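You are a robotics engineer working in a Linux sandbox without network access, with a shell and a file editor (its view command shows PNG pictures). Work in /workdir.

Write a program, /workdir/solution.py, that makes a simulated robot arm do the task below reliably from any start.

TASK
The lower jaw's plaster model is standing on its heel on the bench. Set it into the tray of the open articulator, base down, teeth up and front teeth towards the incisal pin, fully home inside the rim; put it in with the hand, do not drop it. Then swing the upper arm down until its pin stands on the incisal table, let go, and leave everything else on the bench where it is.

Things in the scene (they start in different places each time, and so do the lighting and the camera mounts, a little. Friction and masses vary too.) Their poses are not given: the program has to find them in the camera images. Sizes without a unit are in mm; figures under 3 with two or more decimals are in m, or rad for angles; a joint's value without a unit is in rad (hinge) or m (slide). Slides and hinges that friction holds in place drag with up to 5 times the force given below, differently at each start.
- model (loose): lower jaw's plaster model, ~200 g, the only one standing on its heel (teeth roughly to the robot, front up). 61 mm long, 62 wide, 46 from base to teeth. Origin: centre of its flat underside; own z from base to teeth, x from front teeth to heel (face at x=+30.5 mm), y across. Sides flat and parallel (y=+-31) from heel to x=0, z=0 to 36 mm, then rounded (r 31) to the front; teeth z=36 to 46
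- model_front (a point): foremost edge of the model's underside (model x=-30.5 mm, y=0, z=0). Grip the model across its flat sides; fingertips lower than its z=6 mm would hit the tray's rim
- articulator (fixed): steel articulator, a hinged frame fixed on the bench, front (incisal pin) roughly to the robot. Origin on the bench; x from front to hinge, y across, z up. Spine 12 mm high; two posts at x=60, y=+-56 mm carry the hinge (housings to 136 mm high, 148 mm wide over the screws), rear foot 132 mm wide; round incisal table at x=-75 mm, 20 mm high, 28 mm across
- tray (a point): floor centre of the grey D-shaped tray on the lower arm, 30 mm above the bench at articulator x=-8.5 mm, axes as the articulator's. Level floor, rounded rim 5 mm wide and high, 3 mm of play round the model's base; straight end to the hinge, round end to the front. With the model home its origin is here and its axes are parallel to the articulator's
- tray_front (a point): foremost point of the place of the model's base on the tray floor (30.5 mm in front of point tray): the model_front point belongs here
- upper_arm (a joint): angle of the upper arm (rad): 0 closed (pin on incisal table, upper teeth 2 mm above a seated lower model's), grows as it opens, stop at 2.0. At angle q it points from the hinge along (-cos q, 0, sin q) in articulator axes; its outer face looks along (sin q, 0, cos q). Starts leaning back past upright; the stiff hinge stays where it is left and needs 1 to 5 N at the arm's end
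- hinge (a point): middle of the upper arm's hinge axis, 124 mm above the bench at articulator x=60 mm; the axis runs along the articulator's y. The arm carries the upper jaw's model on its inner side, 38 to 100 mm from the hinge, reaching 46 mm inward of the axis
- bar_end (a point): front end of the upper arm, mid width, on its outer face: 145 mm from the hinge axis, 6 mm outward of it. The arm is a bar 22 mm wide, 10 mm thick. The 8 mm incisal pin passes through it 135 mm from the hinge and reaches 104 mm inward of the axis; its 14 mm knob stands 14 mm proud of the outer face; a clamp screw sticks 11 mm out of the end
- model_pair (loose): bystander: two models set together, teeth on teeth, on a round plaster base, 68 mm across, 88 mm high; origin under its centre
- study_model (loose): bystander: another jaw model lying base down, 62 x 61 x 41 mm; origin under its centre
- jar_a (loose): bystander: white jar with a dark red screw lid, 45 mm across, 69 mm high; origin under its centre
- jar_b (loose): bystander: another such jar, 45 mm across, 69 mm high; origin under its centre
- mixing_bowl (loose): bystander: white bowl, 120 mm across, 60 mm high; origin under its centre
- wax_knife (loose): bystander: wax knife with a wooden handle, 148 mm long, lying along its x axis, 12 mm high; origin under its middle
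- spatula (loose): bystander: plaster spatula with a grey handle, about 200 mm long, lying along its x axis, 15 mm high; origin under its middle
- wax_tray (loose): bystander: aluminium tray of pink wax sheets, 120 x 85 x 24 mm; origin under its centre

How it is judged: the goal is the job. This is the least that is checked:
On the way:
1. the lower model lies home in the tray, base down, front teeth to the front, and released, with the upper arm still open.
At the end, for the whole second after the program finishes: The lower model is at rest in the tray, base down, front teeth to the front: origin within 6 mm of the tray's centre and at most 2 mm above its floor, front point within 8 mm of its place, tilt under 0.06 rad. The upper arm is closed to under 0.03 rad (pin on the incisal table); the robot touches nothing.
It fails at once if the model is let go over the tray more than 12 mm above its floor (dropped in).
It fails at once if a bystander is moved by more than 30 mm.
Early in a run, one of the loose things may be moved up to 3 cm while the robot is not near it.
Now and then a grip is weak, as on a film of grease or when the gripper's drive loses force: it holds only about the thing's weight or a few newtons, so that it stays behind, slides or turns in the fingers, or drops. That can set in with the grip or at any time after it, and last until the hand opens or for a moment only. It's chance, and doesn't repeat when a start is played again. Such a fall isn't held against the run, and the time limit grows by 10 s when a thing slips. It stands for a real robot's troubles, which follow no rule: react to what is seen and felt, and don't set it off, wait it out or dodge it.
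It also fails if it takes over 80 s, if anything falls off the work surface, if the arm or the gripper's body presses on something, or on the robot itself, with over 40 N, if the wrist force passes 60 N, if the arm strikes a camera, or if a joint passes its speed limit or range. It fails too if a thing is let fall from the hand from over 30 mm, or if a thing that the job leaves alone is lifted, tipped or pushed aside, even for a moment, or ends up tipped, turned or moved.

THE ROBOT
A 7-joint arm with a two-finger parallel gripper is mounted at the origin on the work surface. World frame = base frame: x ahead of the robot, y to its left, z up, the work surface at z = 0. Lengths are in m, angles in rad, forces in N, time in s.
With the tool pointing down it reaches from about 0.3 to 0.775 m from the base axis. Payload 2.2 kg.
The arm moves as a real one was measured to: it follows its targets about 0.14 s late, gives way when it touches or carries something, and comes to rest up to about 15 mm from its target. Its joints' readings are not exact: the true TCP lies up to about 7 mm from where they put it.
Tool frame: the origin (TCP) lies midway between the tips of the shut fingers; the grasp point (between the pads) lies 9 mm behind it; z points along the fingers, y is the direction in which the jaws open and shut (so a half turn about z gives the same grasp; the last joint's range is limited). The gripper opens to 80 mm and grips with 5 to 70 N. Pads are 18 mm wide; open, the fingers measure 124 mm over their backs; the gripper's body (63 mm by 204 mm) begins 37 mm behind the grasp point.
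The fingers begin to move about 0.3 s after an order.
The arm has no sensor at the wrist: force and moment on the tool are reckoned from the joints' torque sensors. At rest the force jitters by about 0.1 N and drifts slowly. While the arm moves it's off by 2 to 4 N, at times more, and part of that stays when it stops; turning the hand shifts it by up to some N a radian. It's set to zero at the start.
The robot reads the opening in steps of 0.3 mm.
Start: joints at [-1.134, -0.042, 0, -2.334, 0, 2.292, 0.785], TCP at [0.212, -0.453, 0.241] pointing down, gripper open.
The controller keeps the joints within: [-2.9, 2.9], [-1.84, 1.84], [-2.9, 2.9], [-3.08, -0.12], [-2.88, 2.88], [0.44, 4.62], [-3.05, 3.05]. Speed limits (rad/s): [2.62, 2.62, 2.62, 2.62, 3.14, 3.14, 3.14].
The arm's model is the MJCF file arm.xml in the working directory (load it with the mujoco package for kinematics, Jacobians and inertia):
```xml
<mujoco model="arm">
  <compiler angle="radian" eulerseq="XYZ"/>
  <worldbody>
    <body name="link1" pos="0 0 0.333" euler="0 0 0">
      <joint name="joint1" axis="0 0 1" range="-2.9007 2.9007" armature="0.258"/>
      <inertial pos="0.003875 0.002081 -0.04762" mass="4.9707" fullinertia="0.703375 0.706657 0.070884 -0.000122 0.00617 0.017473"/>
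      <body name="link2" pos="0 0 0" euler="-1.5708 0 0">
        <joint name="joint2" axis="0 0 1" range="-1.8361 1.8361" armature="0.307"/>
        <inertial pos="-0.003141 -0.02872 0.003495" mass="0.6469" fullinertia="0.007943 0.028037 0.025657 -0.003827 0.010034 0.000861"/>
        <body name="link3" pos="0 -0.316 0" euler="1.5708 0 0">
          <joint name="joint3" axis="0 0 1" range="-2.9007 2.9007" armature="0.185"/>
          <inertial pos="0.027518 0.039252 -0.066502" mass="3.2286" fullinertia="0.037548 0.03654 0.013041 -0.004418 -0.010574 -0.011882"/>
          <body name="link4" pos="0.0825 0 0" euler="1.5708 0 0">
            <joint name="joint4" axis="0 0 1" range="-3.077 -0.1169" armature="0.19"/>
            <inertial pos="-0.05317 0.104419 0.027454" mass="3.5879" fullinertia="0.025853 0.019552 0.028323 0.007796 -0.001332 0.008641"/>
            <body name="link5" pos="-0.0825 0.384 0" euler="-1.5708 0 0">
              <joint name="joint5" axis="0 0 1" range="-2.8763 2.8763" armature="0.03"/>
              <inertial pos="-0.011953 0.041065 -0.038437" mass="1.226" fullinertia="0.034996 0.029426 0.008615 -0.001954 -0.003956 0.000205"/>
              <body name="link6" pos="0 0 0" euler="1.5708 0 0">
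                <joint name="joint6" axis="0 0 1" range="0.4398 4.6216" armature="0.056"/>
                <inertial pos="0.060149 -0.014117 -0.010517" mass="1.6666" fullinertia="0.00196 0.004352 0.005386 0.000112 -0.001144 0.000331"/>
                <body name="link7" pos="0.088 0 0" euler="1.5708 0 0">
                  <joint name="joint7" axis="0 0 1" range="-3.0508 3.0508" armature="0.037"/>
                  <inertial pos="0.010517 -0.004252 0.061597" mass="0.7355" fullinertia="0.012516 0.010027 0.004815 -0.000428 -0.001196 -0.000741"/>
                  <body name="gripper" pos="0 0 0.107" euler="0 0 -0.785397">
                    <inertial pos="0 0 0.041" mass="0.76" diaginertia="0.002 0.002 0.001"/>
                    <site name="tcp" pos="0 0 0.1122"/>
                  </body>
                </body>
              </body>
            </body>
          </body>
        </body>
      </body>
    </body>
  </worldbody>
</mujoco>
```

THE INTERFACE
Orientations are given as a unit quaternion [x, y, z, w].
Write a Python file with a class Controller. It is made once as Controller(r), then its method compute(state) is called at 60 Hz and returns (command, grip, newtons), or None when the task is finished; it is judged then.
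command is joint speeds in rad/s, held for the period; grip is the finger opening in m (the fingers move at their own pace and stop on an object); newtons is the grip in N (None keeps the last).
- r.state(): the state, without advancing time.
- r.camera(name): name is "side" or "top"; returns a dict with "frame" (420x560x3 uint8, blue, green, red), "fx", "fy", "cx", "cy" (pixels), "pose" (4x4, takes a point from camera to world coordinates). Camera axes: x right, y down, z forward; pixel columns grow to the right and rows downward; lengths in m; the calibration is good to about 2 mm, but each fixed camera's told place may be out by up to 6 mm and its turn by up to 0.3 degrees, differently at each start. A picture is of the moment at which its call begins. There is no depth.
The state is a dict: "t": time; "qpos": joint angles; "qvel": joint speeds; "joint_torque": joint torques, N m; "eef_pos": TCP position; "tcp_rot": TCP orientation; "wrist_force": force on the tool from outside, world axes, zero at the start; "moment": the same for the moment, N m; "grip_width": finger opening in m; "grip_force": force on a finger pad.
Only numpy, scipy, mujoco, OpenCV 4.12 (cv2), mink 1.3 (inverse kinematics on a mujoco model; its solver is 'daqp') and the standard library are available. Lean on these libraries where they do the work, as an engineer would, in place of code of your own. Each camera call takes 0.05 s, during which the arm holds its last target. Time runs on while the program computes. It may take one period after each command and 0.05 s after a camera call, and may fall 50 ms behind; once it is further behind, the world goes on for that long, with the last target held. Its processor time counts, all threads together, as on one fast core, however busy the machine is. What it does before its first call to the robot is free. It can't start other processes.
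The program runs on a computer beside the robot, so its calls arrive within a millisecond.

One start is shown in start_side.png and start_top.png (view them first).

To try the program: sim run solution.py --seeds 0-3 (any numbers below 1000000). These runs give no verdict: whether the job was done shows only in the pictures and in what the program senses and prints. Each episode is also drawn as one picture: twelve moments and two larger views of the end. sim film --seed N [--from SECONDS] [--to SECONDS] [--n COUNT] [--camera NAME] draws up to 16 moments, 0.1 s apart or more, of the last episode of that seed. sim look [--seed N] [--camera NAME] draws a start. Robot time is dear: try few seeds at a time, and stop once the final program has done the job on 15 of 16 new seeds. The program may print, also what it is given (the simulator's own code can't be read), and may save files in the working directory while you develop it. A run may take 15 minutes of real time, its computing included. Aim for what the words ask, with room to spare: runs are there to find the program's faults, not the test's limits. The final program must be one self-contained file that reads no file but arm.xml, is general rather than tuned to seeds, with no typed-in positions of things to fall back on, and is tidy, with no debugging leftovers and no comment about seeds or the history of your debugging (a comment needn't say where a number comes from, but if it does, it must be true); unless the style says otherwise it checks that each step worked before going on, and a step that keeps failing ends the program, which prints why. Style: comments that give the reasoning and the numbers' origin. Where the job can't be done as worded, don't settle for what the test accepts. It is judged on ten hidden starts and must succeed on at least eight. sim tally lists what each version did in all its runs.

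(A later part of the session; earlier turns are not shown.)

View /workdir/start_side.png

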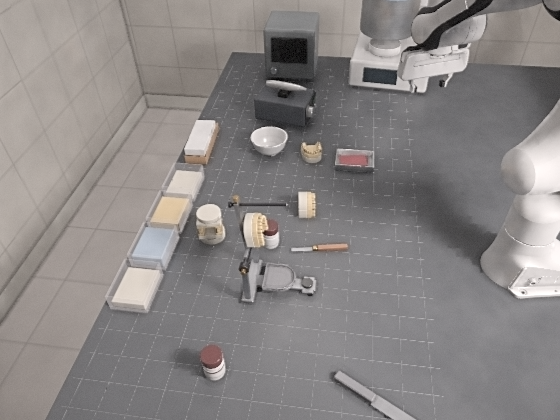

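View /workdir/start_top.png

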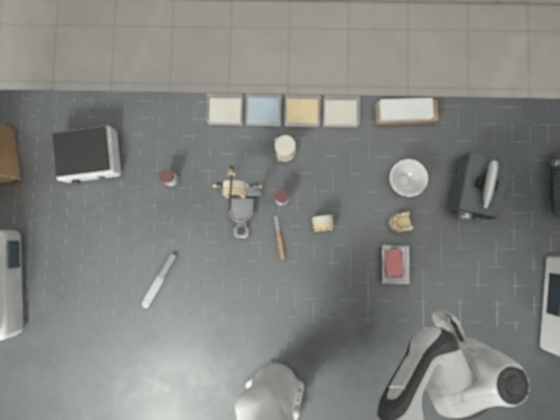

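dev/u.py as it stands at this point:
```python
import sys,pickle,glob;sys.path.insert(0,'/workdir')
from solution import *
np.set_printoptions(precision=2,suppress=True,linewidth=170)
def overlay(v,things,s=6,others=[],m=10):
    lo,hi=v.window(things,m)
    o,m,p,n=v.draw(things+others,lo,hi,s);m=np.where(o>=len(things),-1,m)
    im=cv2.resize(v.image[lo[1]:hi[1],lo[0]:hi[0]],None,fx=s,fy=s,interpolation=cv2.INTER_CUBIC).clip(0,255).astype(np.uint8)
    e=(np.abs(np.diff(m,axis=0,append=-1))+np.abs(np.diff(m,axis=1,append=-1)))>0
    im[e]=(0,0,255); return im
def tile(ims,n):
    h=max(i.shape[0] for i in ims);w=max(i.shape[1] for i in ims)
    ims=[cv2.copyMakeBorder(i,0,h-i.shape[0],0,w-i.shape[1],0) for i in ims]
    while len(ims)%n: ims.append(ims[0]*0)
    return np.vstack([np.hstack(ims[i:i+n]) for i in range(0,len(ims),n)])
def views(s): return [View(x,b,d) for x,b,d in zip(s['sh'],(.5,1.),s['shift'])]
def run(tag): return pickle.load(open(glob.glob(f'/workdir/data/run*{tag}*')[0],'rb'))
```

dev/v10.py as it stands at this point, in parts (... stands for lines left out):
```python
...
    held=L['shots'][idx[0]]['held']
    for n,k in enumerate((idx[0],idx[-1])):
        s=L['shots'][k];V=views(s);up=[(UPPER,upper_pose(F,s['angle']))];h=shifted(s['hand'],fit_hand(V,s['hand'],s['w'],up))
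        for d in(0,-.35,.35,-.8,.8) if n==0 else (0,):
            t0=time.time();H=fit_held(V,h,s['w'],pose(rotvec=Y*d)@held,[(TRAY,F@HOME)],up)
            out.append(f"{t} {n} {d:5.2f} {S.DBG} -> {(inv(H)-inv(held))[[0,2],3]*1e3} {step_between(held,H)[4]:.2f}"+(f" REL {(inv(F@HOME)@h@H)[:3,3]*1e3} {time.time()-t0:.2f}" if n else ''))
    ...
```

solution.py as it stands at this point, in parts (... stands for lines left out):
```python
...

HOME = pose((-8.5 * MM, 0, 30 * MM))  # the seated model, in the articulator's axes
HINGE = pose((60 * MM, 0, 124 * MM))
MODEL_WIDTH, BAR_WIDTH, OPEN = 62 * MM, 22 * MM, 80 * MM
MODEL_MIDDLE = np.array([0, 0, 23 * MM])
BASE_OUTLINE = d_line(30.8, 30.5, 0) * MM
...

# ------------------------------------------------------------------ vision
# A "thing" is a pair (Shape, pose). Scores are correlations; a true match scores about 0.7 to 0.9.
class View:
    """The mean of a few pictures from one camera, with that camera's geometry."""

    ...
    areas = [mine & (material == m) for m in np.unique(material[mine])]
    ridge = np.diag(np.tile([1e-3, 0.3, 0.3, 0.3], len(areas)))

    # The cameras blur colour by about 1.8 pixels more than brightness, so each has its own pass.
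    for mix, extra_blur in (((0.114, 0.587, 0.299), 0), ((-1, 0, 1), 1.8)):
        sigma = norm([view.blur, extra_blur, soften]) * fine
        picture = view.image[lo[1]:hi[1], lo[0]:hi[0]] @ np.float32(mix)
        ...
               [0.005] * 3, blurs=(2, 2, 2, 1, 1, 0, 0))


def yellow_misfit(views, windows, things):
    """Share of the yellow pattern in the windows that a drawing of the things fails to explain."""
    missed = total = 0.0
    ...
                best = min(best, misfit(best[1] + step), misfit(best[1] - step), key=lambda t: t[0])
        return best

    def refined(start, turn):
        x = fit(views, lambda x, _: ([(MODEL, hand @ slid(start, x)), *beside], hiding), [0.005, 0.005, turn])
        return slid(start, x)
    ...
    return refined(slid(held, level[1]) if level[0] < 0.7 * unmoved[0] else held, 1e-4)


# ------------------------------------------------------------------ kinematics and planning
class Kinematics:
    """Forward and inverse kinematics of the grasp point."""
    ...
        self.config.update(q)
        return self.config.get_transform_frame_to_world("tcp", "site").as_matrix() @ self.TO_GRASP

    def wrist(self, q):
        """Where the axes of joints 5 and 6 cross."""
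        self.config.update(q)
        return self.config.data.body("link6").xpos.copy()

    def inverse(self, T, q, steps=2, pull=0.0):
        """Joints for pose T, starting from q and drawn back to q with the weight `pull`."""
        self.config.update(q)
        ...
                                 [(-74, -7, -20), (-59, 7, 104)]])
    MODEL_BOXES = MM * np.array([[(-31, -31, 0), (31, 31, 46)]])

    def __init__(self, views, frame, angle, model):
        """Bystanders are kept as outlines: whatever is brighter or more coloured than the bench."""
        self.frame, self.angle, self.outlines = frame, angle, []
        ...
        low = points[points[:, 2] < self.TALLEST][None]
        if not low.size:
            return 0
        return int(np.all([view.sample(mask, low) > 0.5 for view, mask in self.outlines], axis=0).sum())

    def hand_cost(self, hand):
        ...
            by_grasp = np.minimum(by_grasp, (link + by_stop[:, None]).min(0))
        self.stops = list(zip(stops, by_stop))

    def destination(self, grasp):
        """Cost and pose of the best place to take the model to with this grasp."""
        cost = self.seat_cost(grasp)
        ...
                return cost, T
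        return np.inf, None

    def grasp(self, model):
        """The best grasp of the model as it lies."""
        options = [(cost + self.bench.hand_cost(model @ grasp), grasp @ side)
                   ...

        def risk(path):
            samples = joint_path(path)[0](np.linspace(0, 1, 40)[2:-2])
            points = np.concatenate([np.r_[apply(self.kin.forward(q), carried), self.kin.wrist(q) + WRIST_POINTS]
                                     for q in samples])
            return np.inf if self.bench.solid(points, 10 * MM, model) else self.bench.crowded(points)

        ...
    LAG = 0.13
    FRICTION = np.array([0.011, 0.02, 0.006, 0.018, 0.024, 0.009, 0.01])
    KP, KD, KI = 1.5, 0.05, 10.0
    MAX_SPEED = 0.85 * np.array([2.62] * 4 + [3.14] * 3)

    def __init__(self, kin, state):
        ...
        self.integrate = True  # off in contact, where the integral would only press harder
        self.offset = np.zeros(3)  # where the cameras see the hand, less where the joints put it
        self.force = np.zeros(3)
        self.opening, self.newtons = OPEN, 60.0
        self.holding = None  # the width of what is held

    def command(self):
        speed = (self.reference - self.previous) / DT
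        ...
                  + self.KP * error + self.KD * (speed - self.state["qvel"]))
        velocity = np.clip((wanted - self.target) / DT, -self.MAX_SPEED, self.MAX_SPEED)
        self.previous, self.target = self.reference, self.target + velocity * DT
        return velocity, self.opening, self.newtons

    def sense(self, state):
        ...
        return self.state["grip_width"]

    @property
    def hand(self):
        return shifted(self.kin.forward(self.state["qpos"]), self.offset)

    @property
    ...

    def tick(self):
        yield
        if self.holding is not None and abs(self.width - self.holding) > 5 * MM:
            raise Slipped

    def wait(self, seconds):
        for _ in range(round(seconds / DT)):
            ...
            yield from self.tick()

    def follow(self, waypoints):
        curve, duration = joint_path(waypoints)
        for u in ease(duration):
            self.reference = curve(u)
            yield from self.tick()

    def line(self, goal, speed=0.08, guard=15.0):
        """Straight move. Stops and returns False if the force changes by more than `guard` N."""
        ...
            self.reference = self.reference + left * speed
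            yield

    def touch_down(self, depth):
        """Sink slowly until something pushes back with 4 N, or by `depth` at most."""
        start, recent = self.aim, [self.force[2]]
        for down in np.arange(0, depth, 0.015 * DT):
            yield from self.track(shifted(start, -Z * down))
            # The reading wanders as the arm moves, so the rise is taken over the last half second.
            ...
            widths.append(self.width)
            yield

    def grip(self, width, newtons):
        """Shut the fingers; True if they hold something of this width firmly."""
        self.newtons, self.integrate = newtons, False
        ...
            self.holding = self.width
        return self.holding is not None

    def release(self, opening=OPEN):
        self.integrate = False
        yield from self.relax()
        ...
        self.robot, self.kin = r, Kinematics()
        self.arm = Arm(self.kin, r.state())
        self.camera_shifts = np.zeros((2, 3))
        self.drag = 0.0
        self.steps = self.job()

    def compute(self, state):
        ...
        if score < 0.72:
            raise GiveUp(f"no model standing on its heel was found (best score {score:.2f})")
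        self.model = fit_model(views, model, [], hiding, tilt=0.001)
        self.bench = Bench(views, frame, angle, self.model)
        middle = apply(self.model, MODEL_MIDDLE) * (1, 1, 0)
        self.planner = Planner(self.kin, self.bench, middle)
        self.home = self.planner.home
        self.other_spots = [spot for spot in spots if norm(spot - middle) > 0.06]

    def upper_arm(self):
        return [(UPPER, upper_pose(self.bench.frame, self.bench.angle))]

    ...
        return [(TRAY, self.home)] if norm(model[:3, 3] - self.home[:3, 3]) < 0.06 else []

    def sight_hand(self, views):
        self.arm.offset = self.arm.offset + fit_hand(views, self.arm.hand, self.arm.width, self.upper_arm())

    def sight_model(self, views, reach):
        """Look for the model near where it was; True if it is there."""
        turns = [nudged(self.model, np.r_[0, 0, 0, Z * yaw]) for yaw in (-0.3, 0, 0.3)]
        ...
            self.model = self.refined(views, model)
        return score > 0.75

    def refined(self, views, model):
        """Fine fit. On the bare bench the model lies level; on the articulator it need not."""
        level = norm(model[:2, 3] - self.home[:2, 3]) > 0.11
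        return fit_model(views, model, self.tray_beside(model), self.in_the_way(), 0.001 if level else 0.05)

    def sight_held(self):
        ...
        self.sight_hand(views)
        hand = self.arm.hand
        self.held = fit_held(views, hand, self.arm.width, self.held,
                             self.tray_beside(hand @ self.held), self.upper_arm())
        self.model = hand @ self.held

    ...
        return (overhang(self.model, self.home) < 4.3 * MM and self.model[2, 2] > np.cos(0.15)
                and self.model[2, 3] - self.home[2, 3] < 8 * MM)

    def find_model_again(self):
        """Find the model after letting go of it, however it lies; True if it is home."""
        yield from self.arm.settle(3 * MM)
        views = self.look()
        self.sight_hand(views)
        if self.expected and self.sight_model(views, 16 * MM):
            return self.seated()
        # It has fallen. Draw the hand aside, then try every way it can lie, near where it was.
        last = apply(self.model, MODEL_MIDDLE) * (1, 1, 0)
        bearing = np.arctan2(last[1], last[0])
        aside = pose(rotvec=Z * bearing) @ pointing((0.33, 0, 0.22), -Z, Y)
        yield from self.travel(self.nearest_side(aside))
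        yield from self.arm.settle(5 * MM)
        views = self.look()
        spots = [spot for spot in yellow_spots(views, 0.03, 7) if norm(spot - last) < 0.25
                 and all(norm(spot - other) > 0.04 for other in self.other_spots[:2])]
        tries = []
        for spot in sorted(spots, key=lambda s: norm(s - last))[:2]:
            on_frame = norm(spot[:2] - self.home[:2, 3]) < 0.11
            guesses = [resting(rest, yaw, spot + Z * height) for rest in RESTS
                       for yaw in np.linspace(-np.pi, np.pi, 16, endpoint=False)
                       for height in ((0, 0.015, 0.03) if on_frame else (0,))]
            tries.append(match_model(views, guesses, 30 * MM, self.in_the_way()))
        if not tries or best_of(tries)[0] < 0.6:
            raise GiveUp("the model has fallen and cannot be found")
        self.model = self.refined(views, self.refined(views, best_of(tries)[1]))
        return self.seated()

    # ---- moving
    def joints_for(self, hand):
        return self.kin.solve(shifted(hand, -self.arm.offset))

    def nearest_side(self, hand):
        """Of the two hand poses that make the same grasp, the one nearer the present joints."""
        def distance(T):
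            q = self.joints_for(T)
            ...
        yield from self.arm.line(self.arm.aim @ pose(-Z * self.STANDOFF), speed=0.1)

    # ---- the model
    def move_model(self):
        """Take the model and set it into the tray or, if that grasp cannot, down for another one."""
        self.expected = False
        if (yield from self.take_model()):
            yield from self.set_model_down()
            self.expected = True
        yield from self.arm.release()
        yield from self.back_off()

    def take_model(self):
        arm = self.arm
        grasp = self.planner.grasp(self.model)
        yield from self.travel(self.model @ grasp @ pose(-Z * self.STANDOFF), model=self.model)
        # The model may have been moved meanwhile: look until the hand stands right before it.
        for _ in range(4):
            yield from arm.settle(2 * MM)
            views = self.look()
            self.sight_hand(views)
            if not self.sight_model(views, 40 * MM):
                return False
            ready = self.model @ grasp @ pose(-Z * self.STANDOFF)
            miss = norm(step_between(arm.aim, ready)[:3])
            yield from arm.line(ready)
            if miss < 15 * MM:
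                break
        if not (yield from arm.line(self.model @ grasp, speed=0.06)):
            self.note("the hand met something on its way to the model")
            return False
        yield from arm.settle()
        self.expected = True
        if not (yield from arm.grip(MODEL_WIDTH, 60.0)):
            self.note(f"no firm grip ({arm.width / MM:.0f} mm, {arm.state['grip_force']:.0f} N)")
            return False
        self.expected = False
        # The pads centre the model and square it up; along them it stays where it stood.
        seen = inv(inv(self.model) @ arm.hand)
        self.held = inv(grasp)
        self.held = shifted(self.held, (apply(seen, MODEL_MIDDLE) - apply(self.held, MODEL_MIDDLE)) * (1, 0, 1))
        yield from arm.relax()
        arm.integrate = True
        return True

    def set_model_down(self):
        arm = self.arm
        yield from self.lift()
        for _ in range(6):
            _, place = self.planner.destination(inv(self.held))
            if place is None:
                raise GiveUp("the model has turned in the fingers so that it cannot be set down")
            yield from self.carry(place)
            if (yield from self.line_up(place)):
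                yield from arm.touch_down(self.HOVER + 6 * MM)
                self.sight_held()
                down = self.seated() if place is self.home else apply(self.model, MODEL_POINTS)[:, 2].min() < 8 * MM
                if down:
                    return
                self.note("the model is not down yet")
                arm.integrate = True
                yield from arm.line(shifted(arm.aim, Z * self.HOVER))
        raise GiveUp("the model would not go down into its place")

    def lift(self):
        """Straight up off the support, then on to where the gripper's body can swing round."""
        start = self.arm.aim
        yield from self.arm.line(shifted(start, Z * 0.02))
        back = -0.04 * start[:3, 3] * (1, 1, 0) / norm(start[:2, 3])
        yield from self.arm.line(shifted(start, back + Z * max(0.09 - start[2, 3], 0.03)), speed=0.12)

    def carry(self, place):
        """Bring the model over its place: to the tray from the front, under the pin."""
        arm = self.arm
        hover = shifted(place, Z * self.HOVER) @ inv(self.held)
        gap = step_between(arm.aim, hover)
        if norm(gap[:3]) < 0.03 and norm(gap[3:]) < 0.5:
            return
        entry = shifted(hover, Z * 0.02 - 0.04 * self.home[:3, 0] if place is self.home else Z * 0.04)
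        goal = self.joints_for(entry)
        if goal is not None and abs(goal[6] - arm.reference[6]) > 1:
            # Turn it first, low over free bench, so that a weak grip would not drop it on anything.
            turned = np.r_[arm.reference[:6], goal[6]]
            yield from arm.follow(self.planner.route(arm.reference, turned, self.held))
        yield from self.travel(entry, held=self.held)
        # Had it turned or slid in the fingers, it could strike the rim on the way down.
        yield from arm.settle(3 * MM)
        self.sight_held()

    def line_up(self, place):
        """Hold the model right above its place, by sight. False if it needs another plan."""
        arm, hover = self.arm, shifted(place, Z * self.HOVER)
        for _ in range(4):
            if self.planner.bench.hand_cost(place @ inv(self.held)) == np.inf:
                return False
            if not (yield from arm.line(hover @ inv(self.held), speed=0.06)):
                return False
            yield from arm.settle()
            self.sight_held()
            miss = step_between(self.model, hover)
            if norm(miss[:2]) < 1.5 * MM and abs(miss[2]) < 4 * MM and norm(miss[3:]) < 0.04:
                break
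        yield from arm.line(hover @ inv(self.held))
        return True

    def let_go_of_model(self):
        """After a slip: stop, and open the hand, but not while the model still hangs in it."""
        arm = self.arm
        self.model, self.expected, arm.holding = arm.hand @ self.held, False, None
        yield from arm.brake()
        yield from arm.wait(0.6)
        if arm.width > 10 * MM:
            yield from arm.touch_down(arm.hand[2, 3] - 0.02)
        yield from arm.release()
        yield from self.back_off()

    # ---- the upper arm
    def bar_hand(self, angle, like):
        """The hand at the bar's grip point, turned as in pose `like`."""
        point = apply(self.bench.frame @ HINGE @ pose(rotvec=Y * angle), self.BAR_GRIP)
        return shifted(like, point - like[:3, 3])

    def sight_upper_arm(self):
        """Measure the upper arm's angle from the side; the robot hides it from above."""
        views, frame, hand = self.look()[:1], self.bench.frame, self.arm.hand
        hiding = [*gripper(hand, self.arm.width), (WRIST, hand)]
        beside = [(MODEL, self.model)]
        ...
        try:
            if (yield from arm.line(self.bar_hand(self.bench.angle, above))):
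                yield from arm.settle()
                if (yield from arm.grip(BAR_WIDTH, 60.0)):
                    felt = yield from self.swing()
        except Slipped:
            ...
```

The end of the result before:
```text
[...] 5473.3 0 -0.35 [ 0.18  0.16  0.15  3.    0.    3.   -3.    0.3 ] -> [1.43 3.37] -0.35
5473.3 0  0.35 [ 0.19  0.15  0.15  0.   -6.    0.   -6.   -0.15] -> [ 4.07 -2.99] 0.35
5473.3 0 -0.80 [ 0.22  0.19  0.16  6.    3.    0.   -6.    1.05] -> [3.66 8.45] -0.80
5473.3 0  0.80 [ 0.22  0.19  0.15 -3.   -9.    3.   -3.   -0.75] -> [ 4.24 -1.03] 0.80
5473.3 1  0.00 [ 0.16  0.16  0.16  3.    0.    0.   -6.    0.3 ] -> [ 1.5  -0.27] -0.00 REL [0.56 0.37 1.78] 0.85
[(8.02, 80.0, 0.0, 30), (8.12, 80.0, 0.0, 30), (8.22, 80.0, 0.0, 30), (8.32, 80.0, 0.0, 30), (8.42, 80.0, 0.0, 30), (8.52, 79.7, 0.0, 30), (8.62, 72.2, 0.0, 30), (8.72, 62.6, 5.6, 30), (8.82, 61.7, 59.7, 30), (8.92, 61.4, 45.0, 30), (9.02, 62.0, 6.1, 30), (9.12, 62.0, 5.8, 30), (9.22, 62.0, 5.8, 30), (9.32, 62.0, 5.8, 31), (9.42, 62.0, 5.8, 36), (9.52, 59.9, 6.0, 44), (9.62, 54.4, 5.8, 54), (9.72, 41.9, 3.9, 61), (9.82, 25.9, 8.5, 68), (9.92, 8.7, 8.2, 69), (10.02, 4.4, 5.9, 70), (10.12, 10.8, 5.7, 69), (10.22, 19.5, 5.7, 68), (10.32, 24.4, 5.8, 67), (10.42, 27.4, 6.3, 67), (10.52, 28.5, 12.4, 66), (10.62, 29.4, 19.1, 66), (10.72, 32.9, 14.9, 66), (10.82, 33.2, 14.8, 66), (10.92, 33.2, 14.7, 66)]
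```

```bash
cd /workdir/dev; cat > v11.py <<'E'
from u import *
import solution as S,time
from multiprocessing import Pool
turns=np.array([-1.5,-1.1,-.7,-.35,0,.35,.7,1.1,1.5])
def scores(V,h,held,hid,back):
    out=np.zeros((len(turns),2,2))
    for c,v in enumerate(V):
        lo,hi=v.window([(MODEL,h@pose(rotvec=Y*t)@held) for t in turns],1);D=[v.draw([(MODEL,h@pose(rotvec=Y*t)@held),*hid,*back],lo,hi,1) for t in turns]
        O=np.array([d[0] for d in D]);mask=grow((O==0).any(0),1)&~grow(((O>0)&(O<=len(hid))).all(0),1)
        T=tones(v.image[lo[1]:hi[1],lo[0]:hi[0]])
        for i,d in enumerate(D):
            P=tones(PALETTE[d[1]])
            for k,b in enumerate((0.3,1.8)):
                a=smooth(P[...,k],np.hypot(v.blur,b))[mask];out[i,c,k]=np.corrcoef(a,T[...,k][mask])[0,1]
    return out
def one(t):
    L=run(t);F=L['frame'];out=[]
    idx=[k for k,s in enumerate(L['shots']) if .058<s['w']<.064 and s['hand'][2,3]<.12 and s['angle']>1]
    held=L['shots'][idx[0]]['held']
    for k in idx[:2]:
        s=L['shots'][k];V=views(s);up=[(UPPER,upper_pose(F,s['angle']))];h=shifted(s['hand'],fit_hand(V,s['hand'],s['w'],up))
        H=fit_held(V,h,s['w'],held,[(TRAY,F@HOME)],up)
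        o=scores(V,h,H,[*gripper(h,s['w']),(WRIST,h),*up],[(TRAY,F@HOME)])
        out.append(f"{t} yaw {F[1,0]:.2f} sideL {(o[:,0,0]*100).astype(int)} sideY {(o[:,0,1]*100).astype(int)} topL {(o[:,1,0]*100).astype(int)} topY {(o[:,1,1]*100).astype(int)} all {(o.mean((1,2))*100).astype(int)}")
    return '\n'.join(out)
print('\n'.join(Pool(4).map(one,sys.argv[1:])))
E
OMP_NUM_THREADS=1 python v11.py 5023.7 4974.9 4970.5 5240.5 5296.2 5242.5 5358.9 5355.4 5406.6 5473.3; cd ..; sim film --seed 5 --from 9.2 --to 13 --n 12
```

```text
5023.7 yaw 0.22 sideL [49 48 45 45 44 35 18  3 -2] sideY [62 68 81 90 94 93 89 83 74] topL [44 40 40 42 46 40 21 -8 -4] topY [60 78 92 95 97 96 90 74 61] all [54 59 64 68 70 66 55 38 32]
5023.7 yaw 0.22 sideL [32 36 35 31 29 15  2 -7 -9] sideY [59 65 79 90 94 92 88 82 77] topL [ 57  54  43  41  37  28   7 -19  -4] topY [48 79 92 90 88 90 90 68 37] all [49 59 62 63 62 56 47 30 24]
4974.9 yaw -0.20 sideL [30 28 43 69 80 75 69 67 69] sideY [58 74 86 91 92 89 83 81 76] topL [26 10  0  3 12 13 10 10 12] topY [67 85 89 89 91 90 91 86 72] all [45 49 54 63 69 67 63 61 57]
4974.9 yaw -0.20 sideL [31 33 49 64 77 69 59 53 51] sideY [60 71 83 88 89 88 82 76 72] topL [46 38 28 33 43 47 47 50 49] topY [54 73 80 81 83 81 83 72 66] all [47 54 60 66 73 71 68 63 60]
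4970.5 yaw 0.05 sideL [48 30 32 52 73 67 57 48 48] sideY [61 75 87 93 92 89 84 80 77] topL [54 44 40 39 41 43 40 41 34] topY [76 85 92 91 91 90 90 83 75] all [60 58 63 69 74 72 68 63 58]
4970.5 yaw 0.05 sideL [62 52 52 69 86 77 67 63 60] sideY [62 75 88 94 95 93 89 82 80] topL [51 27 13 24 34 34 36 38 27] topY [41 70 80 69 69 68 68 51 44] all [54 56 58 64 71 68 65 58 53]
5240.5 yaw -0.21 sideL [18 21 42 70 84 79 69 68 60] sideY [72 84 92 94 94 92 89 85 81] topL [17  6  6 13 24 23 19 21 23] topY [79 89 89 89 91 90 92 88 84] all [46 50 57 67 73 71 67 65 62]
5240.5 yaw -0.21 sideL [22 34 50 61 72 67 64 60 40] sideY [68 81 89 92 93 92 91 88 73] topL [40 34 17 31 42 45 44 45 44] topY [54 77 84 83 84 82 82 70 62] all [46 56 60 67 73 71 70 66 55]
5296.2 yaw -0.12 sideL [47 47 54 74 85 72 61 54 56] sideY [50 63 81 91 93 89 80 73 76] topL [62 49 41 47 47 44 37 33 21] topY [60 81 91 89 88 88 85 73 60] all [55 60 67 75 78 73 66 58 53]
5296.2 yaw -0.12 sideL [47 32 27 54 72 61 54 51 50] sideY [45 57 74 83 85 81 72 62 67] topL [71 38 31 54 66 65 60 59 52] topY [60 80 90 90 90 89 84 69 58] all [56 52 55 70 78 74 67 60 57]
5242.5 yaw -0.14 sideL [40 36 50 78 89 76 65 61 68] sideY [58 72 88 94 95 90 83 79 84] topL [54 32 24 37 46 44 42 38 28] topY [57 80 90 89 90 89 85 71 62] all [52 55 63 75 80 75 69 62 61]
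5242.5 yaw -0.14 sideL [41 42 52 73 87 76 68 60 66] sideY [58 72 86 94 95 91 83 77 81] topL [41 34 29 37 52 53 52 47 42] topY [45 77 89 89 88 88 79 53 38] all [46 56 64 73 80 77 70 59 57]
5358.9 yaw 0.14 sideL [45 37 37 53 80 75 66 62 65] sideY [55 68 82 89 89 87 82 77 71] topL [25 17 11  9  6  6  4  8  3] topY [66 86 91 91 92 91 92 82 70] all [48 52 55 61 67 65 61 57 52]
5358.9 yaw 0.14 sideL [49 32 34 54 76 71 64 63 65] sideY [50 64 81 89 90 87 81 74 68] topL [35 23 18 22 25 28 28 31 26] topY [57 80 85 86 87 86 89 78 66] all [48 50 54 63 70 68 66 62 56]
5355.4 yaw 0.14 sideL [53 42 51 68 87 78 67 57 59] sideY [59 72 85 94 95 93 87 80 75] topL [62 53 49 53 57 53 43 37 33] topY [71 85 89 87 88 87 87 79 72] all [61 63 69 76 82 78 71 63 60]
5355.4 yaw 0.14 sideL [56 45 42 60 82 78 70 68 64] sideY [54 64 79 89 92 91 87 82 79] topL [68 41 34 56 69 70 66 61 63] topY [51 74 83 81 81 80 76 62 46] all [57 56 60 71 81 80 75 68 63]
5406.6 yaw -0.18 sideL [24 20 35 61 73 65 59 59 59] sideY [59 74 88 94 96 94 88 84 80] topL [30 14  3 11 22 21 16 15 16] topY [63 81 89 90 91 90 90 81 76] all [44 47 54 64 70 68 63 60 58]
5406.6 yaw -0.18 sideL [32 35 50 65 77 75 69 66 58] sideY [55 70 84 91 93 90 86 82 78] topL [40 22 21 32 40 41 39 41 39] topY [61 81 86 87 88 87 87 80 72] all [47 52 60 69 75 73 70 67 62]
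5473.3 yaw -0.22 sideL [38 29 42 66 78 68 61 57 68] sideY [60 75 86 91 92 90 84 82 76] topL [37 16  4  9 21 18 17  7  9] topY [65 81 90 90 91 88 91 83 70] all [50 50 56 64 71 66 63 57 56]
5473.3 yaw -0.22 sideL [31 32 46 66 73 63 61 54 59] sideY [56 70 84 89 91 89 81 75 72] topL [40 18 11 19 34 38 41 42 42] topY [39 67 79 78 81 77 77 63 52] all [41 47 55 63 69 67 65 58 56]
picture: /workdir/pics/part_1_5.png
```

View /workdir/pics/part_1_5.png

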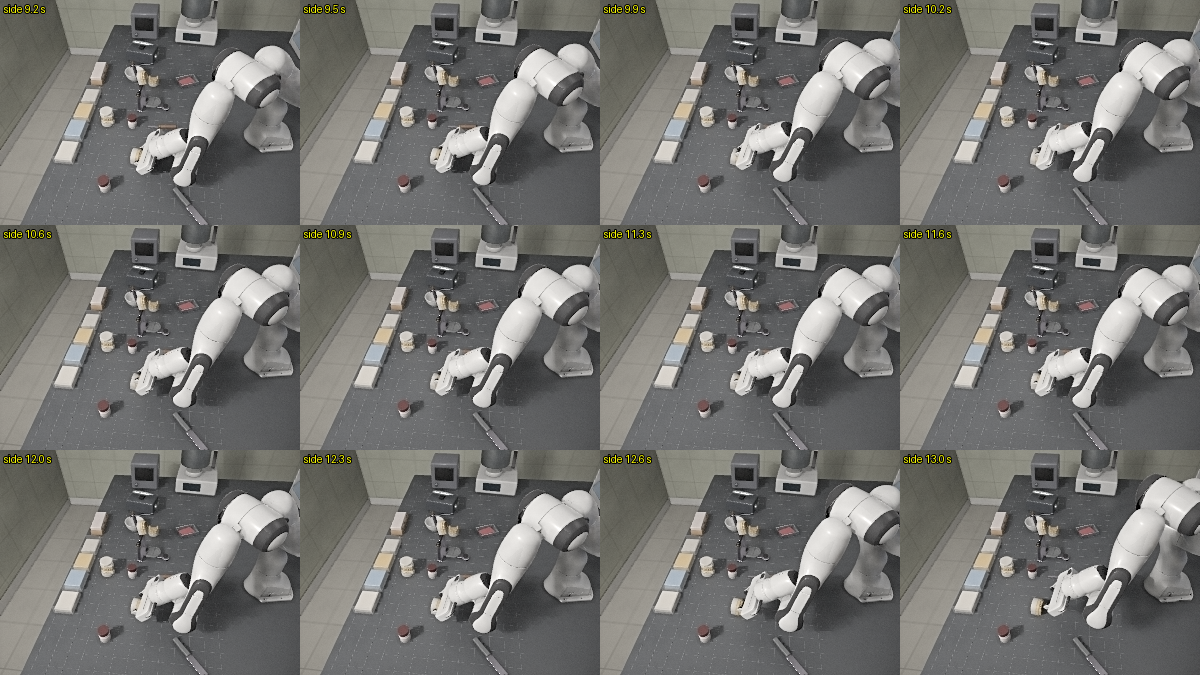

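```bash
cd /workdir; python - <<'E'
s=open('solution.py').read()
def sub(a,b,new):
    global s
    i=s.index(a);j=s.index(b,i);s=s[:i]+new+s[j:]
def rep(a,b):
    global s
    assert s.count(a)==1,a
    s=s.replace(a,b)
sub('def yellow_misfit','# ------------------------------------------------------------------ kinematics','''def fit_held(views, hand, opening, held, beside, hiding, evidence):
    """Pose, in the hand's axes, of the model that was last seen there as `held`.

    The pads leave it three freedoms: two slides along them and a turn about their normal. Little
    of it shows, often in shadow, and it usually stays put. So a turn is only believed if it
    scores `evidence` more than no turn, with all poses scored on the same pixels.
    """
    def slid(start, x):
        return pose((x[0], 0, x[1]), Y * x[2]) @ start

    def drawn(x):
        return [(MODEL, hand @ slid(held, x))]

    def score(x):
        matches = []
        for view, lo, hi, mask, seen in patches:
            drawing = tones(PALETTE[view.draw(drawn(x) + hiding + beside, lo, hi, 1)[1]])
            for channel, blur in enumerate((view.blur, np.hypot(view.blur, COLOUR_BLUR))):
                matches.append(np.corrcoef(smooth(drawing[..., channel], blur)[mask], seen[:, channel])[0, 1])
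        return np.mean(np.nan_to_num(matches)), x

    def climb(best, turn):
        for size in (6 * MM, 3 * MM):
            for step in np.diag([size, size, turn])[:3 if turn else 2]:
                best = best_of([best, score(best[1] + step), score(best[1] - step)])
        return best

    def refined(start, turn):
        x = fit(views, lambda x, _: ([(MODEL, hand @ slid(start, x)), *beside], hiding), [0.005, 0.005, turn])
        return slid(start, x)

    hiding = [*gripper(hand, opening), (WRIST, hand), *hiding]
    turns, patches = np.linspace(-1.6, 1.6, 9), []
    for view in views:
        every = [thing for turn in turns[::2] for thing in drawn(Z * turn)]
        lo, hi = view.window(every, 1)
        owner = view.draw(every + hiding, lo, hi, 1)[0]
        mask = grow((owner >= 0) & (owner < len(every)), 1) & ~grow(owner >= len(every), 1)
        if mask.sum() > 40:
            patches.append((view, lo, hi, mask, tones(view.image[lo[1]:hi[1], lo[0]:hi[0]])[mask]))
    if not patches:
        return held
    unmoved = score(np.zeros(3))
    level = climb(unmoved, 0)
    turned = climb(best_of([score(level[1] + Z * turn) for turn in turns if abs(turn) > 0.1]), 0.15)
    global DBG;DBG=np.r_[unmoved[0],level[0],turned[0],level[1][:2]*1e3,turned[1]*[1e3,1e3,1]]
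    if turned[0] > level[0] + evidence:
        return refined(slid(held, turned[1]), 0.1)
    return refined(slid(held, level[1]) if level[0] > unmoved[0] + 0.04 else held, 1e-4)


''')
rep("class View:",'''COLOUR_BLUR = 1.8  # pixels; in the pictures colour edges are this much softer than brightness edges


class View:''')
rep("    # The cameras blur colour by about 1.8 pixels more than brightness, so each has its own pass.\n","    # Brightness and colour (red less blue) are blurred differently, so each has its own pass.\n")
rep("((-1, 0, 1), 1.8)","((-1, 0, 1), COLOUR_BLUR)")
sub('    def wrist(self, q)','    def inverse','''    def skeleton(self, q):
        """The base, shoulder, elbow, wrist and last joint."""
        self.config.update(q)
        return np.array([self.config.data.body(name).xpos for name in ("world", "link2", "link4", "link6", "link7")])

''')
rep("self.kin.wrist(q) + WRIST_POINTS]\n                                     for q in samples])","self.kin.skeleton(q)[3] + WRIST_POINTS]\n                                     for q in samples])")
sub('    def __init__(self, views, frame, angle, model)','    def solid','''    def __init__(self, frame, angle):
        self.frame, self.angle, self.outlines = frame, angle, {}

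    def outline_bystanders(self, views, known, skeleton):
        """Mark what is brighter or more coloured than the bench, except the `known` things.

        Where the robot is in the way, the earlier marks stay.
        """
        for camera, view in enumerate(views):
            bench = cv2.medianBlur(view.image.astype(np.uint8), 61).astype(np.float32)
            ratio = (view.image + 10) / (bench + 10)
            mask = ((ratio.mean(2) > 1.3) | (np.ptp(ratio, axis=2) > 0.2)).astype(np.uint8)
            mask = cv2.morphologyEx(mask, cv2.MORPH_OPEN, np.ones((3, 3)))  # drops the bench's fine lines
            lo, hi = view.window(known, 0)
            unseen = np.zeros_like(mask)
            unseen[lo[1]:hi[1], lo[0]:hi[0]] = view.draw(known, lo, hi, 1)[0] >= 0
            for link in zip(skeleton, skeleton[1:]):  # drawn 0.22 m thick, to be sure of covering it
                width = 0.22 * view.focal[0] / norm(link - view.T[:3, 3], axis=1).min()
                cv2.line(unseen, *view.project(np.array(link)).astype(int).tolist(), 1, int(width))
            unseen = grow(unseen, 4)
            earlier = self.outlines[camera][1] if camera in self.outlines else 0
            self.outlines[camera] = view, np.where(unseen, earlier, grow(mask & ~unseen, 3)).astype(np.float32)

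''')
rep("        return int(np.all([view.sample(mask, low) > 0.5 for view, mask in self.outlines], axis=0).sum())","        return np.all([view.sample(mask, low) > 0.5 for view, mask in self.outlines.values()], axis=0).sum()")
sub('    def destination','    def grasp(self','''    def destination(self, grasp, tray=True):
        """Cost and pose of the best place to take the model to with this grasp."""
        cost = self.seat_cost(grasp) if tray else np.inf
        if cost < self.REGRASP and self.kin.solve(self.home @ grasp) is not None:
            return cost, self.home
        if self.stops is None:
            self.plan_stops()
        options = [(cost, self.home)] + [(onward + self.stop_cost(T @ grasp), T) for T, onward in self.stops]
        for cost, T in sorted(options, key=lambda o: o[0]):
            if cost < np.inf and self.kin.solve(T @ grasp) is not None:
                return cost, T
        return np.inf, None

''')
rep('''        curve, duration = joint_path(waypoints)
        for u in ease(duration):
            self.reference = curve(u)
            yield from self.tick()
''','''        (curve, duration), before = joint_path(waypoints), self.force
        for u in ease(duration):
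            self.reference = curve(u)
            yield from self.tick()
            if norm(self.force - before) > 30:  # turning the hand alone shifts the reading by up to 15 N
                yield from self.relax()
                raise GiveUp("the arm ran into something")
''')
rep('''        if self.holding is not None and abs(self.width - self.holding) > 5 * MM:
            raise Slipped
''','''        if self.holding is not None and (abs(self.width - self.holding) > 4 * MM or self.wary and self.weak):
            raise Slipped
''')
rep('''    @property
    def hand(self)''','''    @property
    def weak(self):
        return self.state["grip_force"] < self.GRIP / 3

    @property
    def hand(self)''')
rep('''        self.opening, self.newtons = OPEN, 60.0
        self.holding = None  # the width of what is held
''','''        self.opening = OPEN
        self.holding = None  # the width of what is held
        self.wary = False  # whether a loss of grip force counts as a slip; set where stopping is safe
''')
rep("    MAX_SPEED =","    GRIP = 60.0\n    MAX_SPEED =")
rep("self.opening, self.newtons\n","self.opening, self.GRIP\n")
sub('    def grip(self','    def release','''    def grip(self, width):
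        """Shut the fingers; True if they hold something of this width firmly."""
        self.integrate, self.wary = False, True
        yield from self.fingers(0.0)
        if abs(self.width - width) < 4 * MM and not self.weak:
            self.holding = self.width
            yield from self.relax()  # the fingers may have pulled the hand aside
        return self.holding is not None

''')
rep("MODEL_WIDTH, 60.0","MODEL_WIDTH");rep("BAR_WIDTH, 60.0","BAR_WIDTH")
rep("        arm = self.arm\n        yield from arm.relax()\n        start, unloaded","        arm = self.arm\n        start, unloaded")
rep('''    def touch_down(self, depth):''','''    def touch_down(self, depth, speed=0.015):''');rep("0.015 * DT","speed * DT")
sub("        self.bench = Bench(views","    def upper_arm",'''        self.bench = Bench(frame, angle)
        self.planner = Planner(self.kin, self.bench, self.model_spot())
        self.home = self.planner.home
        self.first_views, self.first_spot = views, self.model_spot()
        self.sight_bystanders(views)

    def model_spot(self):
        return apply(self.model, MODEL_MIDDLE) * (1, 1, 0)

''')
sub("    def sight_model","    def refined",'''    def sight_bystanders(self, views):
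        known = [(MODEL, self.model), *articulator(self.bench.frame, self.bench.angle), *self.in_the_way()]
        self.bench.outline_bystanders(views, known, self.kin.skeleton(self.arm.state["qpos"]))

    def sight_model(self, views, reach):
        """Look for the model near where it was, lying as it did; True if it is there."""
        turns = [nudged(self.model, np.r_[0, 0, 0, Z * yaw]) for yaw in (-0.3, 0, 0.3)]
        score, model = match_model(views, turns, reach, self.in_the_way())
        if score > 0.7:
            self.model = self.refined(views, model)
        return score > 0.7

''')
rep("self.upper_arm())\n        self.model = hand @ self.held","self.upper_arm(), self.evidence)\n        self.model = hand @ self.held")
sub("    def find_model_again","    # ---- moving",'''    def find_model_again(self):
        """Find the model after letting go of it, however it lies; True if it is home."""
        if self.in_place:
            yield from self.arm.settle(3 * MM)
            views = self.look()
            self.sight_hand(views)
            if self.sight_model(views, 16 * MM):
                return self.seated()
        # It may have fallen: draw the hand aside for a clear view.
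        last = self.model_spot()
        aside = pose(rotvec=Z * np.arctan2(last[1], last[0])) @ pointing((0.33, 0, 0.22), -Z, Y)
        yield from self.travel(self.nearest_side(aside))
        yield from self.arm.settle(5 * MM)
        views = self.look()
        spots = sorted(yellow_spots(views, 0.03, 6), key=lambda spot: norm(spot - last))
        tries = [self.match_fallen(views, spot) for spot in spots[:3] if norm(spot - last) < 0.3]
        if not tries or best_of(tries)[0] < 0.6:
            raise GiveUp("the model has fallen and cannot be found")
        self.model = self.refined(views, self.refined(views, best_of(tries)[1]))
        self.sight_bystanders(views)
        return self.seated()

    def match_fallen(self, views, spot):
        """Try every way the model can lie near this spot, on the bench or on the articulator."""
        heights = (0, 0.015, 0.03) if norm(spot[:2] - self.home[:2, 3]) < 0.11 else (0,)
        yaws = np.linspace(-np.pi, np.pi, 16, endpoint=False)
        guesses = [resting(rest, yaw, spot + Z * height) for rest in RESTS for yaw in yaws for height in heights]
        score, model = match_model(views, guesses, 30 * MM, self.in_the_way())
        # What looked the same at the start, away from the model, is one of the other jaw models.
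        if norm(spot - self.first_spot) > 0.1 and search(self.first_views, [(MODEL, model)], 34 * MM)[0] > score - 0.08:
            score = 0
        return score, model

''')
sub("    def move_model","    def let_go_of_model",'''    def move_model(self):
        """Take the model and set it into the tray or, if that grasp cannot, down for another one."""
        self.in_place = False  # whether self.model can be trusted when the hand lets go
        if (yield from self.take_model()):
            yield from self.lift()
            self.in_place = yield from self.set_model_down()
        yield from self.arm.release()
        yield from self.back_off()

    def approach_model(self):
        """Stand before the model, ready to take it; returns the grasp, or None if it is not there."""
        arm, grasp = self.arm, None
        # It or a neighbour may have been moved meanwhile: look until the hand stands right before it.
        for _ in range(5):
            tried, grasp = grasp, self.planner.grasp(self.model)
            ready = self.model @ grasp @ pose(-Z * self.STANDOFF)
            miss = step_between(arm.aim, ready)
            if tried is None or norm(miss[3:]) > 0.6:
                yield from self.travel(ready, model=self.model)
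            else:
                yield from arm.line(ready)
                if norm(miss[:3]) < 15 * MM:
                    return grasp
            yield from arm.settle(2 * MM)
            views = self.look()
            self.sight_hand(views)
            if not self.sight_model(views, 40 * MM):
                break
            self.sight_bystanders(views)
        self.note("the model is not where it was")
        return None

    def take_model(self):
        arm = self.arm
        grasp = yield from self.approach_model()
        if grasp is None:
            return False
        if not (yield from arm.line(self.model @ grasp, speed=0.06)):
            self.note("the hand met something on its way to the model")
            return False
        yield from arm.settle()
        # The pads will centre the model and square it up; along them it stays where it stands.
        slide = apply(inv(arm.hand) @ self.model, MODEL_MIDDLE) - apply(inv(grasp), MODEL_MIDDLE)
        self.held = shifted(inv(grasp), slide * (1, 0, 1))
        if not (yield from arm.grip(MODEL_WIDTH)):
            self.note(f"no firm grip ({arm.width / MM:.0f} mm, {arm.state['grip_force']:.0f} N)")
            self.in_place = abs(arm.width - MODEL_WIDTH) < 4 * MM
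            return False
        arm.integrate = True
        return True

    def lift(self):
        """Straight up off the support, then on to where the gripper's body can swing round."""
        start = self.arm.aim
        yield from self.arm.line(shifted(start, Z * 0.02))
        self.arm.wary = False
        back = -0.04 * start[:3, 3] * (1, 1, 0) / norm(start[:2, 3])
        yield from self.arm.line(shifted(start, back + Z * max(0.09 - start[2, 3], 0.03)), speed=0.12)

    def set_model_down(self):
        """True if it went down as planned; False if it had to be put down in some other pose."""
        arm, misses = self.arm, 0
        for _ in range(6):
            # If it twice would not go into the tray, it is not held as believed: take it afresh.
            _, place = self.planner.destination(inv(self.held), tray=misses < 2)
            if place is None:
                raise GiveUp("the model has turned in the fingers so that it cannot be set down")
            yield from self.carry(place)
            if not (yield from self.line_up(place)):
                self.note("the model has moved in the fingers")
                continue
            yield from arm.touch_down(self.HOVER + 8 * MM)
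            if place is not self.home:
                self.model = shifted(place, (arm.hand @ self.held - place)[:3, 3] * (1, 1, 0))
                return misses < 2 and abs((arm.hand @ self.held - place)[2, 3]) < 6 * MM
            self.sight_held()
            if self.seated():
                return True
            self.note("the model is not down in the tray")
            misses, arm.integrate = misses + 1, True
            yield from arm.line(shifted(arm.aim, Z * self.HOVER))
        raise GiveUp("the model would not go down into its place")

    def carry(self, place):
        """Bring the model near its place: to the tray from the front, under the pin."""
        arm = self.arm
        hover = shifted(place, Z * self.HOVER) @ inv(self.held)
        gap = step_between(arm.aim, hover)
        if norm(gap[:3]) < 0.03 and norm(gap[3:]) < 0.5:
            return
        entry = shifted(hover, Z * 0.02 - 0.04 * self.home[:3, 0] if place is self.home else Z * 0.03)
        goal = self.joints_for(entry)
        if goal is not None and abs(goal[6] - arm.reference[6]) > 1 and not self.near_frame(arm.aim[:3, 3]):
            # Turn it first, low over the free bench it came from, where a fall does least harm.
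            turned = np.r_[arm.reference[:6], goal[6]]
            yield from arm.follow(self.planner.route(arm.reference, turned, self.held))
            if arm.weak:
                raise Slipped
        yield from self.travel(entry, held=self.held)
        # Had it turned or slid in the fingers, it could strike the rim on the way down.
        yield from arm.settle(3 * MM)
        self.sight_held()

    def line_up(self, place):
        """Hold the model right above its place, by sight. False if that needs another plan."""
        arm, hover = self.arm, shifted(place, Z * self.HOVER)
        for looks_left in (2, 1, 0):
            goal = hover @ inv(self.held)
            miss = step_between(arm.aim, goal)
            if norm(miss[3:]) > 0.5 or self.bench.hand_cost(place @ inv(self.held)) == np.inf:
                self.evidence += 0.04  # so that a shadow mistaken for a turn cannot mislead for ever
                return False
            if not (yield from arm.line(goal, speed=0.06)):
                return False
            if place is not self.home or not looks_left or norm(miss[:3]) < 2.5 * MM:
                break
            yield from arm.settle()
            self.sight_held()
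        yield from arm.settle()
        return True

''')
rep("self.model, self.expected, arm.holding","self.model, self.in_place, arm.holding")
rep("arm.touch_down(arm.hand[2, 3] - 0.02)","arm.touch_down(arm.hand[2, 3] - 0.02, speed=0.03)")
rep("        yield from arm.wait(0.6)","        yield from arm.wait(0.3)")
rep("        level = norm(model[:2, 3] - self.home[:2, 3]) > 0.11\n        return fit_model(views, model, self.tray_beside(model), self.in_the_way(), 0.001 if level else 0.05)","        tilt = 0.05 if self.near_frame(model[:3, 3]) else 0.001\n        return fit_model(views, model, self.tray_beside(model), self.in_the_way(), tilt)")
rep("if norm(spot[:2] - self.home[:2, 3]) < 0.11 else","if self.near_frame(spot) else")
rep("    def upper_arm(self)",'''    def near_frame(self, point):
        return norm(point[:2] - self.home[:2, 3]) < 0.11

    def upper_arm(self)''')
rep("        self.drag = 0.0\n","""        self.evidence = 0.04  # score needed to believe that the model has turned in the fingers
        self.drag = 0.0  # the force that moves the upper arm, N
""")
rep("< 8 * MM)\n","< 7 * MM)\n")
open('solution.py','w').write(s)
E
cd dev; python - <<'E'
s=open('v10.py').read().replace("F@HOME)],up)","F@HOME)],up,.04)").replace("(0,-.35,.35,-.8,.8)","(0,-.4,.4,-.8,.8,1.4)");open('v10.py','w').write(s)
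E
OMP_NUM_THREADS=1 python v10.py 5023.7 4974.9 4970.5 5240.5 5296.2 5358.9 5406.6
```

```text
5023.7 0  0.00 [ 0.63  0.67  0.69 -6.    3.   -3.    6.    0.1 ] -> [-3.69  3.55] 0.00
5023.7 0 -0.40 [0.66 0.68 0.71 3.   6.   0.   6.   0.4 ] -> [-0.17  0.46] -0.40
5023.7 0  0.40 [ 0.59  0.66  0.7  -3.    6.   -3.    6.   -0.4 ] -> [-4.35  3.48] 0.11
5023.7 0 -0.80 [ 0.59  0.64  0.7   3.    9.   -3.    6.    0.8 ] -> [-4.35  3.48] 0.11
5023.7 0  0.80 [ 0.46  0.56  0.69 -6.    6.   -3.    6.   -0.8 ] -> [-4.35  3.48] 0.11
5023.7 0  1.40 [ 0.27  0.28  0.72 -6.    0.    0.    6.   -1.45] -> [-4.33  3.63] 0.12
5023.7 1  0.00 [ 0.64  0.7   0.71 -6.    0.   -6.    3.    0.25] -> [-3.59 -0.93] 0.00 REL [ 0.39 -0.24  6.33] 0.75
4974.9 0  0.00 [ 0.65  0.7   0.7   3.   -3.    3.   -3.    0.1 ] -> [3.43 0.35] -0.00
4974.9 0 -0.40 [ 0.6   0.66  0.71  6.    0.    3.   -3.    0.4 ] -> [3.36 0.53] -0.01
4974.9 0  0.40 [ 0.65  0.67  0.69  0.   -6.    0.   -6.   -0.25] -> [ 5.22 -2.49] 0.40
4974.9 0 -0.80 [0.53 0.6  0.67 9.   3.   6.   0.   0.55] -> [3.29 0.7 ] -0.02
4974.9 0  0.80 [ 0.64  0.66  0.66 -6.   -6.   -6.   -3.    0.25] -> [ 4.55 -0.66] 0.80
4974.9 0  1.40 [ 0.6   0.6   0.69  0.    0.    3.   -3.   -1.35] -> [3.34 0.63] -0.01
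4974.9 1  0.00 [ 0.65  0.7   0.71  6.   -3.    3.   -3.    0.1 ] -> [3.34 1.56] -0.00 REL [0.7  0.12 0.74] 0.92
4970.5 0  0.00 [ 0.71  0.71  0.72 -3.    0.   -3.    0.    0.4 ] -> [-1.07  0.99] 0.00
4970.5 0 -0.40 [ 0.69  0.7   0.73  3.    0.   -3.    0.    0.4 ] -> [-0.72  0.68] -0.40
4970.5 0  0.40 [ 0.72  0.73  0.72 -3.    0.   -3.    0.   -0.4 ] -> [ 0.64 -2.59] 0.40
4970.5 0 -0.80 [0.61 0.66 0.72 9.   0.   3.   0.   0.7 ] -> [-1.08  0.98] 0.00
4970.5 0  0.80 [ 0.67  0.7   0.73 -6.    0.   -3.    0.   -0.4 ] -> [ 0.64 -3.63] 0.80
4970.5 0  1.40 [ 0.54  0.54  0.68 -3.    0.   -3.    0.   -1.05] -> [-1.16  0.51] 0.01
4970.5 1  0.00 [ 0.74  0.74  0.73 -3.    0.   -3.    0.    0.4 ] -> [-1.32  1.44] 0.00 REL [ 0.87 -0.64  0.3 ] 0.68
5240.5 0  0.00 [ 0.63  0.73  0.73  3.   -6.    3.   -6.    0.1 ] -> [5.94 0.56] -0.00
5240.5 0 -0.40 [ 0.58  0.69  0.74  9.   -3.    6.   -6.    0.55] -> [5.52 3.06] -0.01
5240.5 0  0.40 [ 0.67  0.72  0.74  3.   -6.    6.   -6.   -0.25] -> [6.27 0.3 ] 0.40
5240.5 0 -0.80 [ 0.54  0.63  0.76  9.    3.    6.   -3.    0.8 ] -> [5.56 2.89] -0.02
5240.5 0  0.80 [ 0.7   0.7   0.71  0.    0.   -3.    0.    0.4 ] -> [ 6.08 -0.03] 0.80
5240.5 0  1.40 [ 0.67  0.67  0.7   0.    0.   -3.    0.   -0.25] -> [-0.6   0.35] 1.40
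5240.5 1  0.00 [ 0.59  0.73  0.72  6.   -3.    3.   -6.    0.1 ] -> [6.   1.81] -0.00 REL [ 0.43 -0.19  2.3 ] 0.89
5296.2 0  0.00 [ 0.72  0.77  0.75 -3.    3.   -6.    3.    0.25] -> [-3.19 -0.09] -0.00
5296.2 0 -0.40 [ 0.74  0.75  0.77  0.    3.   -6.    0.    0.55] -> [-1.85  3.06] -0.40
5296.2 0  0.40 [ 0.66  0.74  0.76 -6.    3.   -6.    0.   -0.25] -> [-0.51 -6.57] 0.40
5296.2 0 -0.80 [0.67 0.71 0.77 9.   6.   3.   3.   0.4 ] -> [-3.37  1.3 ] -0.12
5296.2 0  0.80 [ 0.57  0.68  0.74 -9.    3.   -6.    3.   -0.55] -> [-3.35  0.86] -0.09
5296.2 0  1.40 [ 0.43  0.48  0.72 -3.    6.   -3.    3.   -1.45] -> [-3.4   1.52] -0.11
5296.2 1  0.00 [ 0.76  0.79  0.78 -3.    0.   -3.    0.    0.1 ] -> [-3.11  1.06] -0.00 REL [0.56 0.16 3.42] 0.69
5358.9 0  0.00 [ 0.66  0.69  0.69  3.   -3.    3.   -3.    0.1 ] -> [ 2.84 -0.03] 0.00
5358.9 0 -0.40 [ 0.58  0.64  0.69  9.    0.    3.   -3.    0.4 ] -> [ 3.01 -0.47] 0.05
5358.9 0  0.40 [ 0.63  0.63  0.65  0.   -6.    0.   -3.   -0.25] -> [ 5.22 -3.73] 0.40
5358.9 0 -0.80 [0.54 0.6  0.69 9.   3.   3.   0.   0.8 ] -> [3.07 0.08] 0.04
5358.9 0  0.80 [ 0.58  0.62  0.65 -6.   -6.    0.   -3.   -0.7 ] -> [ 6.86 -3.1 ] 0.80
5358.9 0  1.40 [ 0.52  0.53  0.66 -3.   -3.    3.   -3.   -1.35] -> [ 3.02 -0.27] 0.05
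5358.9 1  0.00 [ 0.66  0.68  0.68  0.   -3.    0.   -6.    0.25] -> [ 2.56 -0.12] 0.00 REL [1.05 0.34 2.7 ] 0.75
5406.6 0  0.00 [ 0.66  0.71  0.71  3.   -3.    3.   -3.    0.1 ] -> [ 3.32 -0.13] 0.00
5406.6 0 -0.40 [0.6  0.67 0.71 6.   0.   3.   0.   0.4 ] -> [3.25 0.25] 0.04
5406.6 0  0.40 [ 0.66  0.68  0.71  0.   -6.    3.   -3.   -0.4 ] -> [ 4.62 -3.17] 0.40
5406.6 0 -0.80 [0.52 0.6  0.71 9.   6.   6.   0.   0.7 ] -> [3.13 0.84] 0.02
5406.6 0  0.80 [ 0.64  0.66  0.7  -6.   -6.    0.   -3.   -0.7 ] -> [ 3.64 -1.54] 0.06
5406.6 0  1.40 [ 0.61  0.61  0.71  0.    0.    3.   -3.   -1.35] -> [ 3.32 -0.39] 0.04
5406.6 1  0.00 [ 0.7   0.76  0.76  3.   -3.    3.   -3.    0.1 ] -> [2.9  0.24] -0.00 REL [ 0.54 -0.05  2.89] 0.84
```

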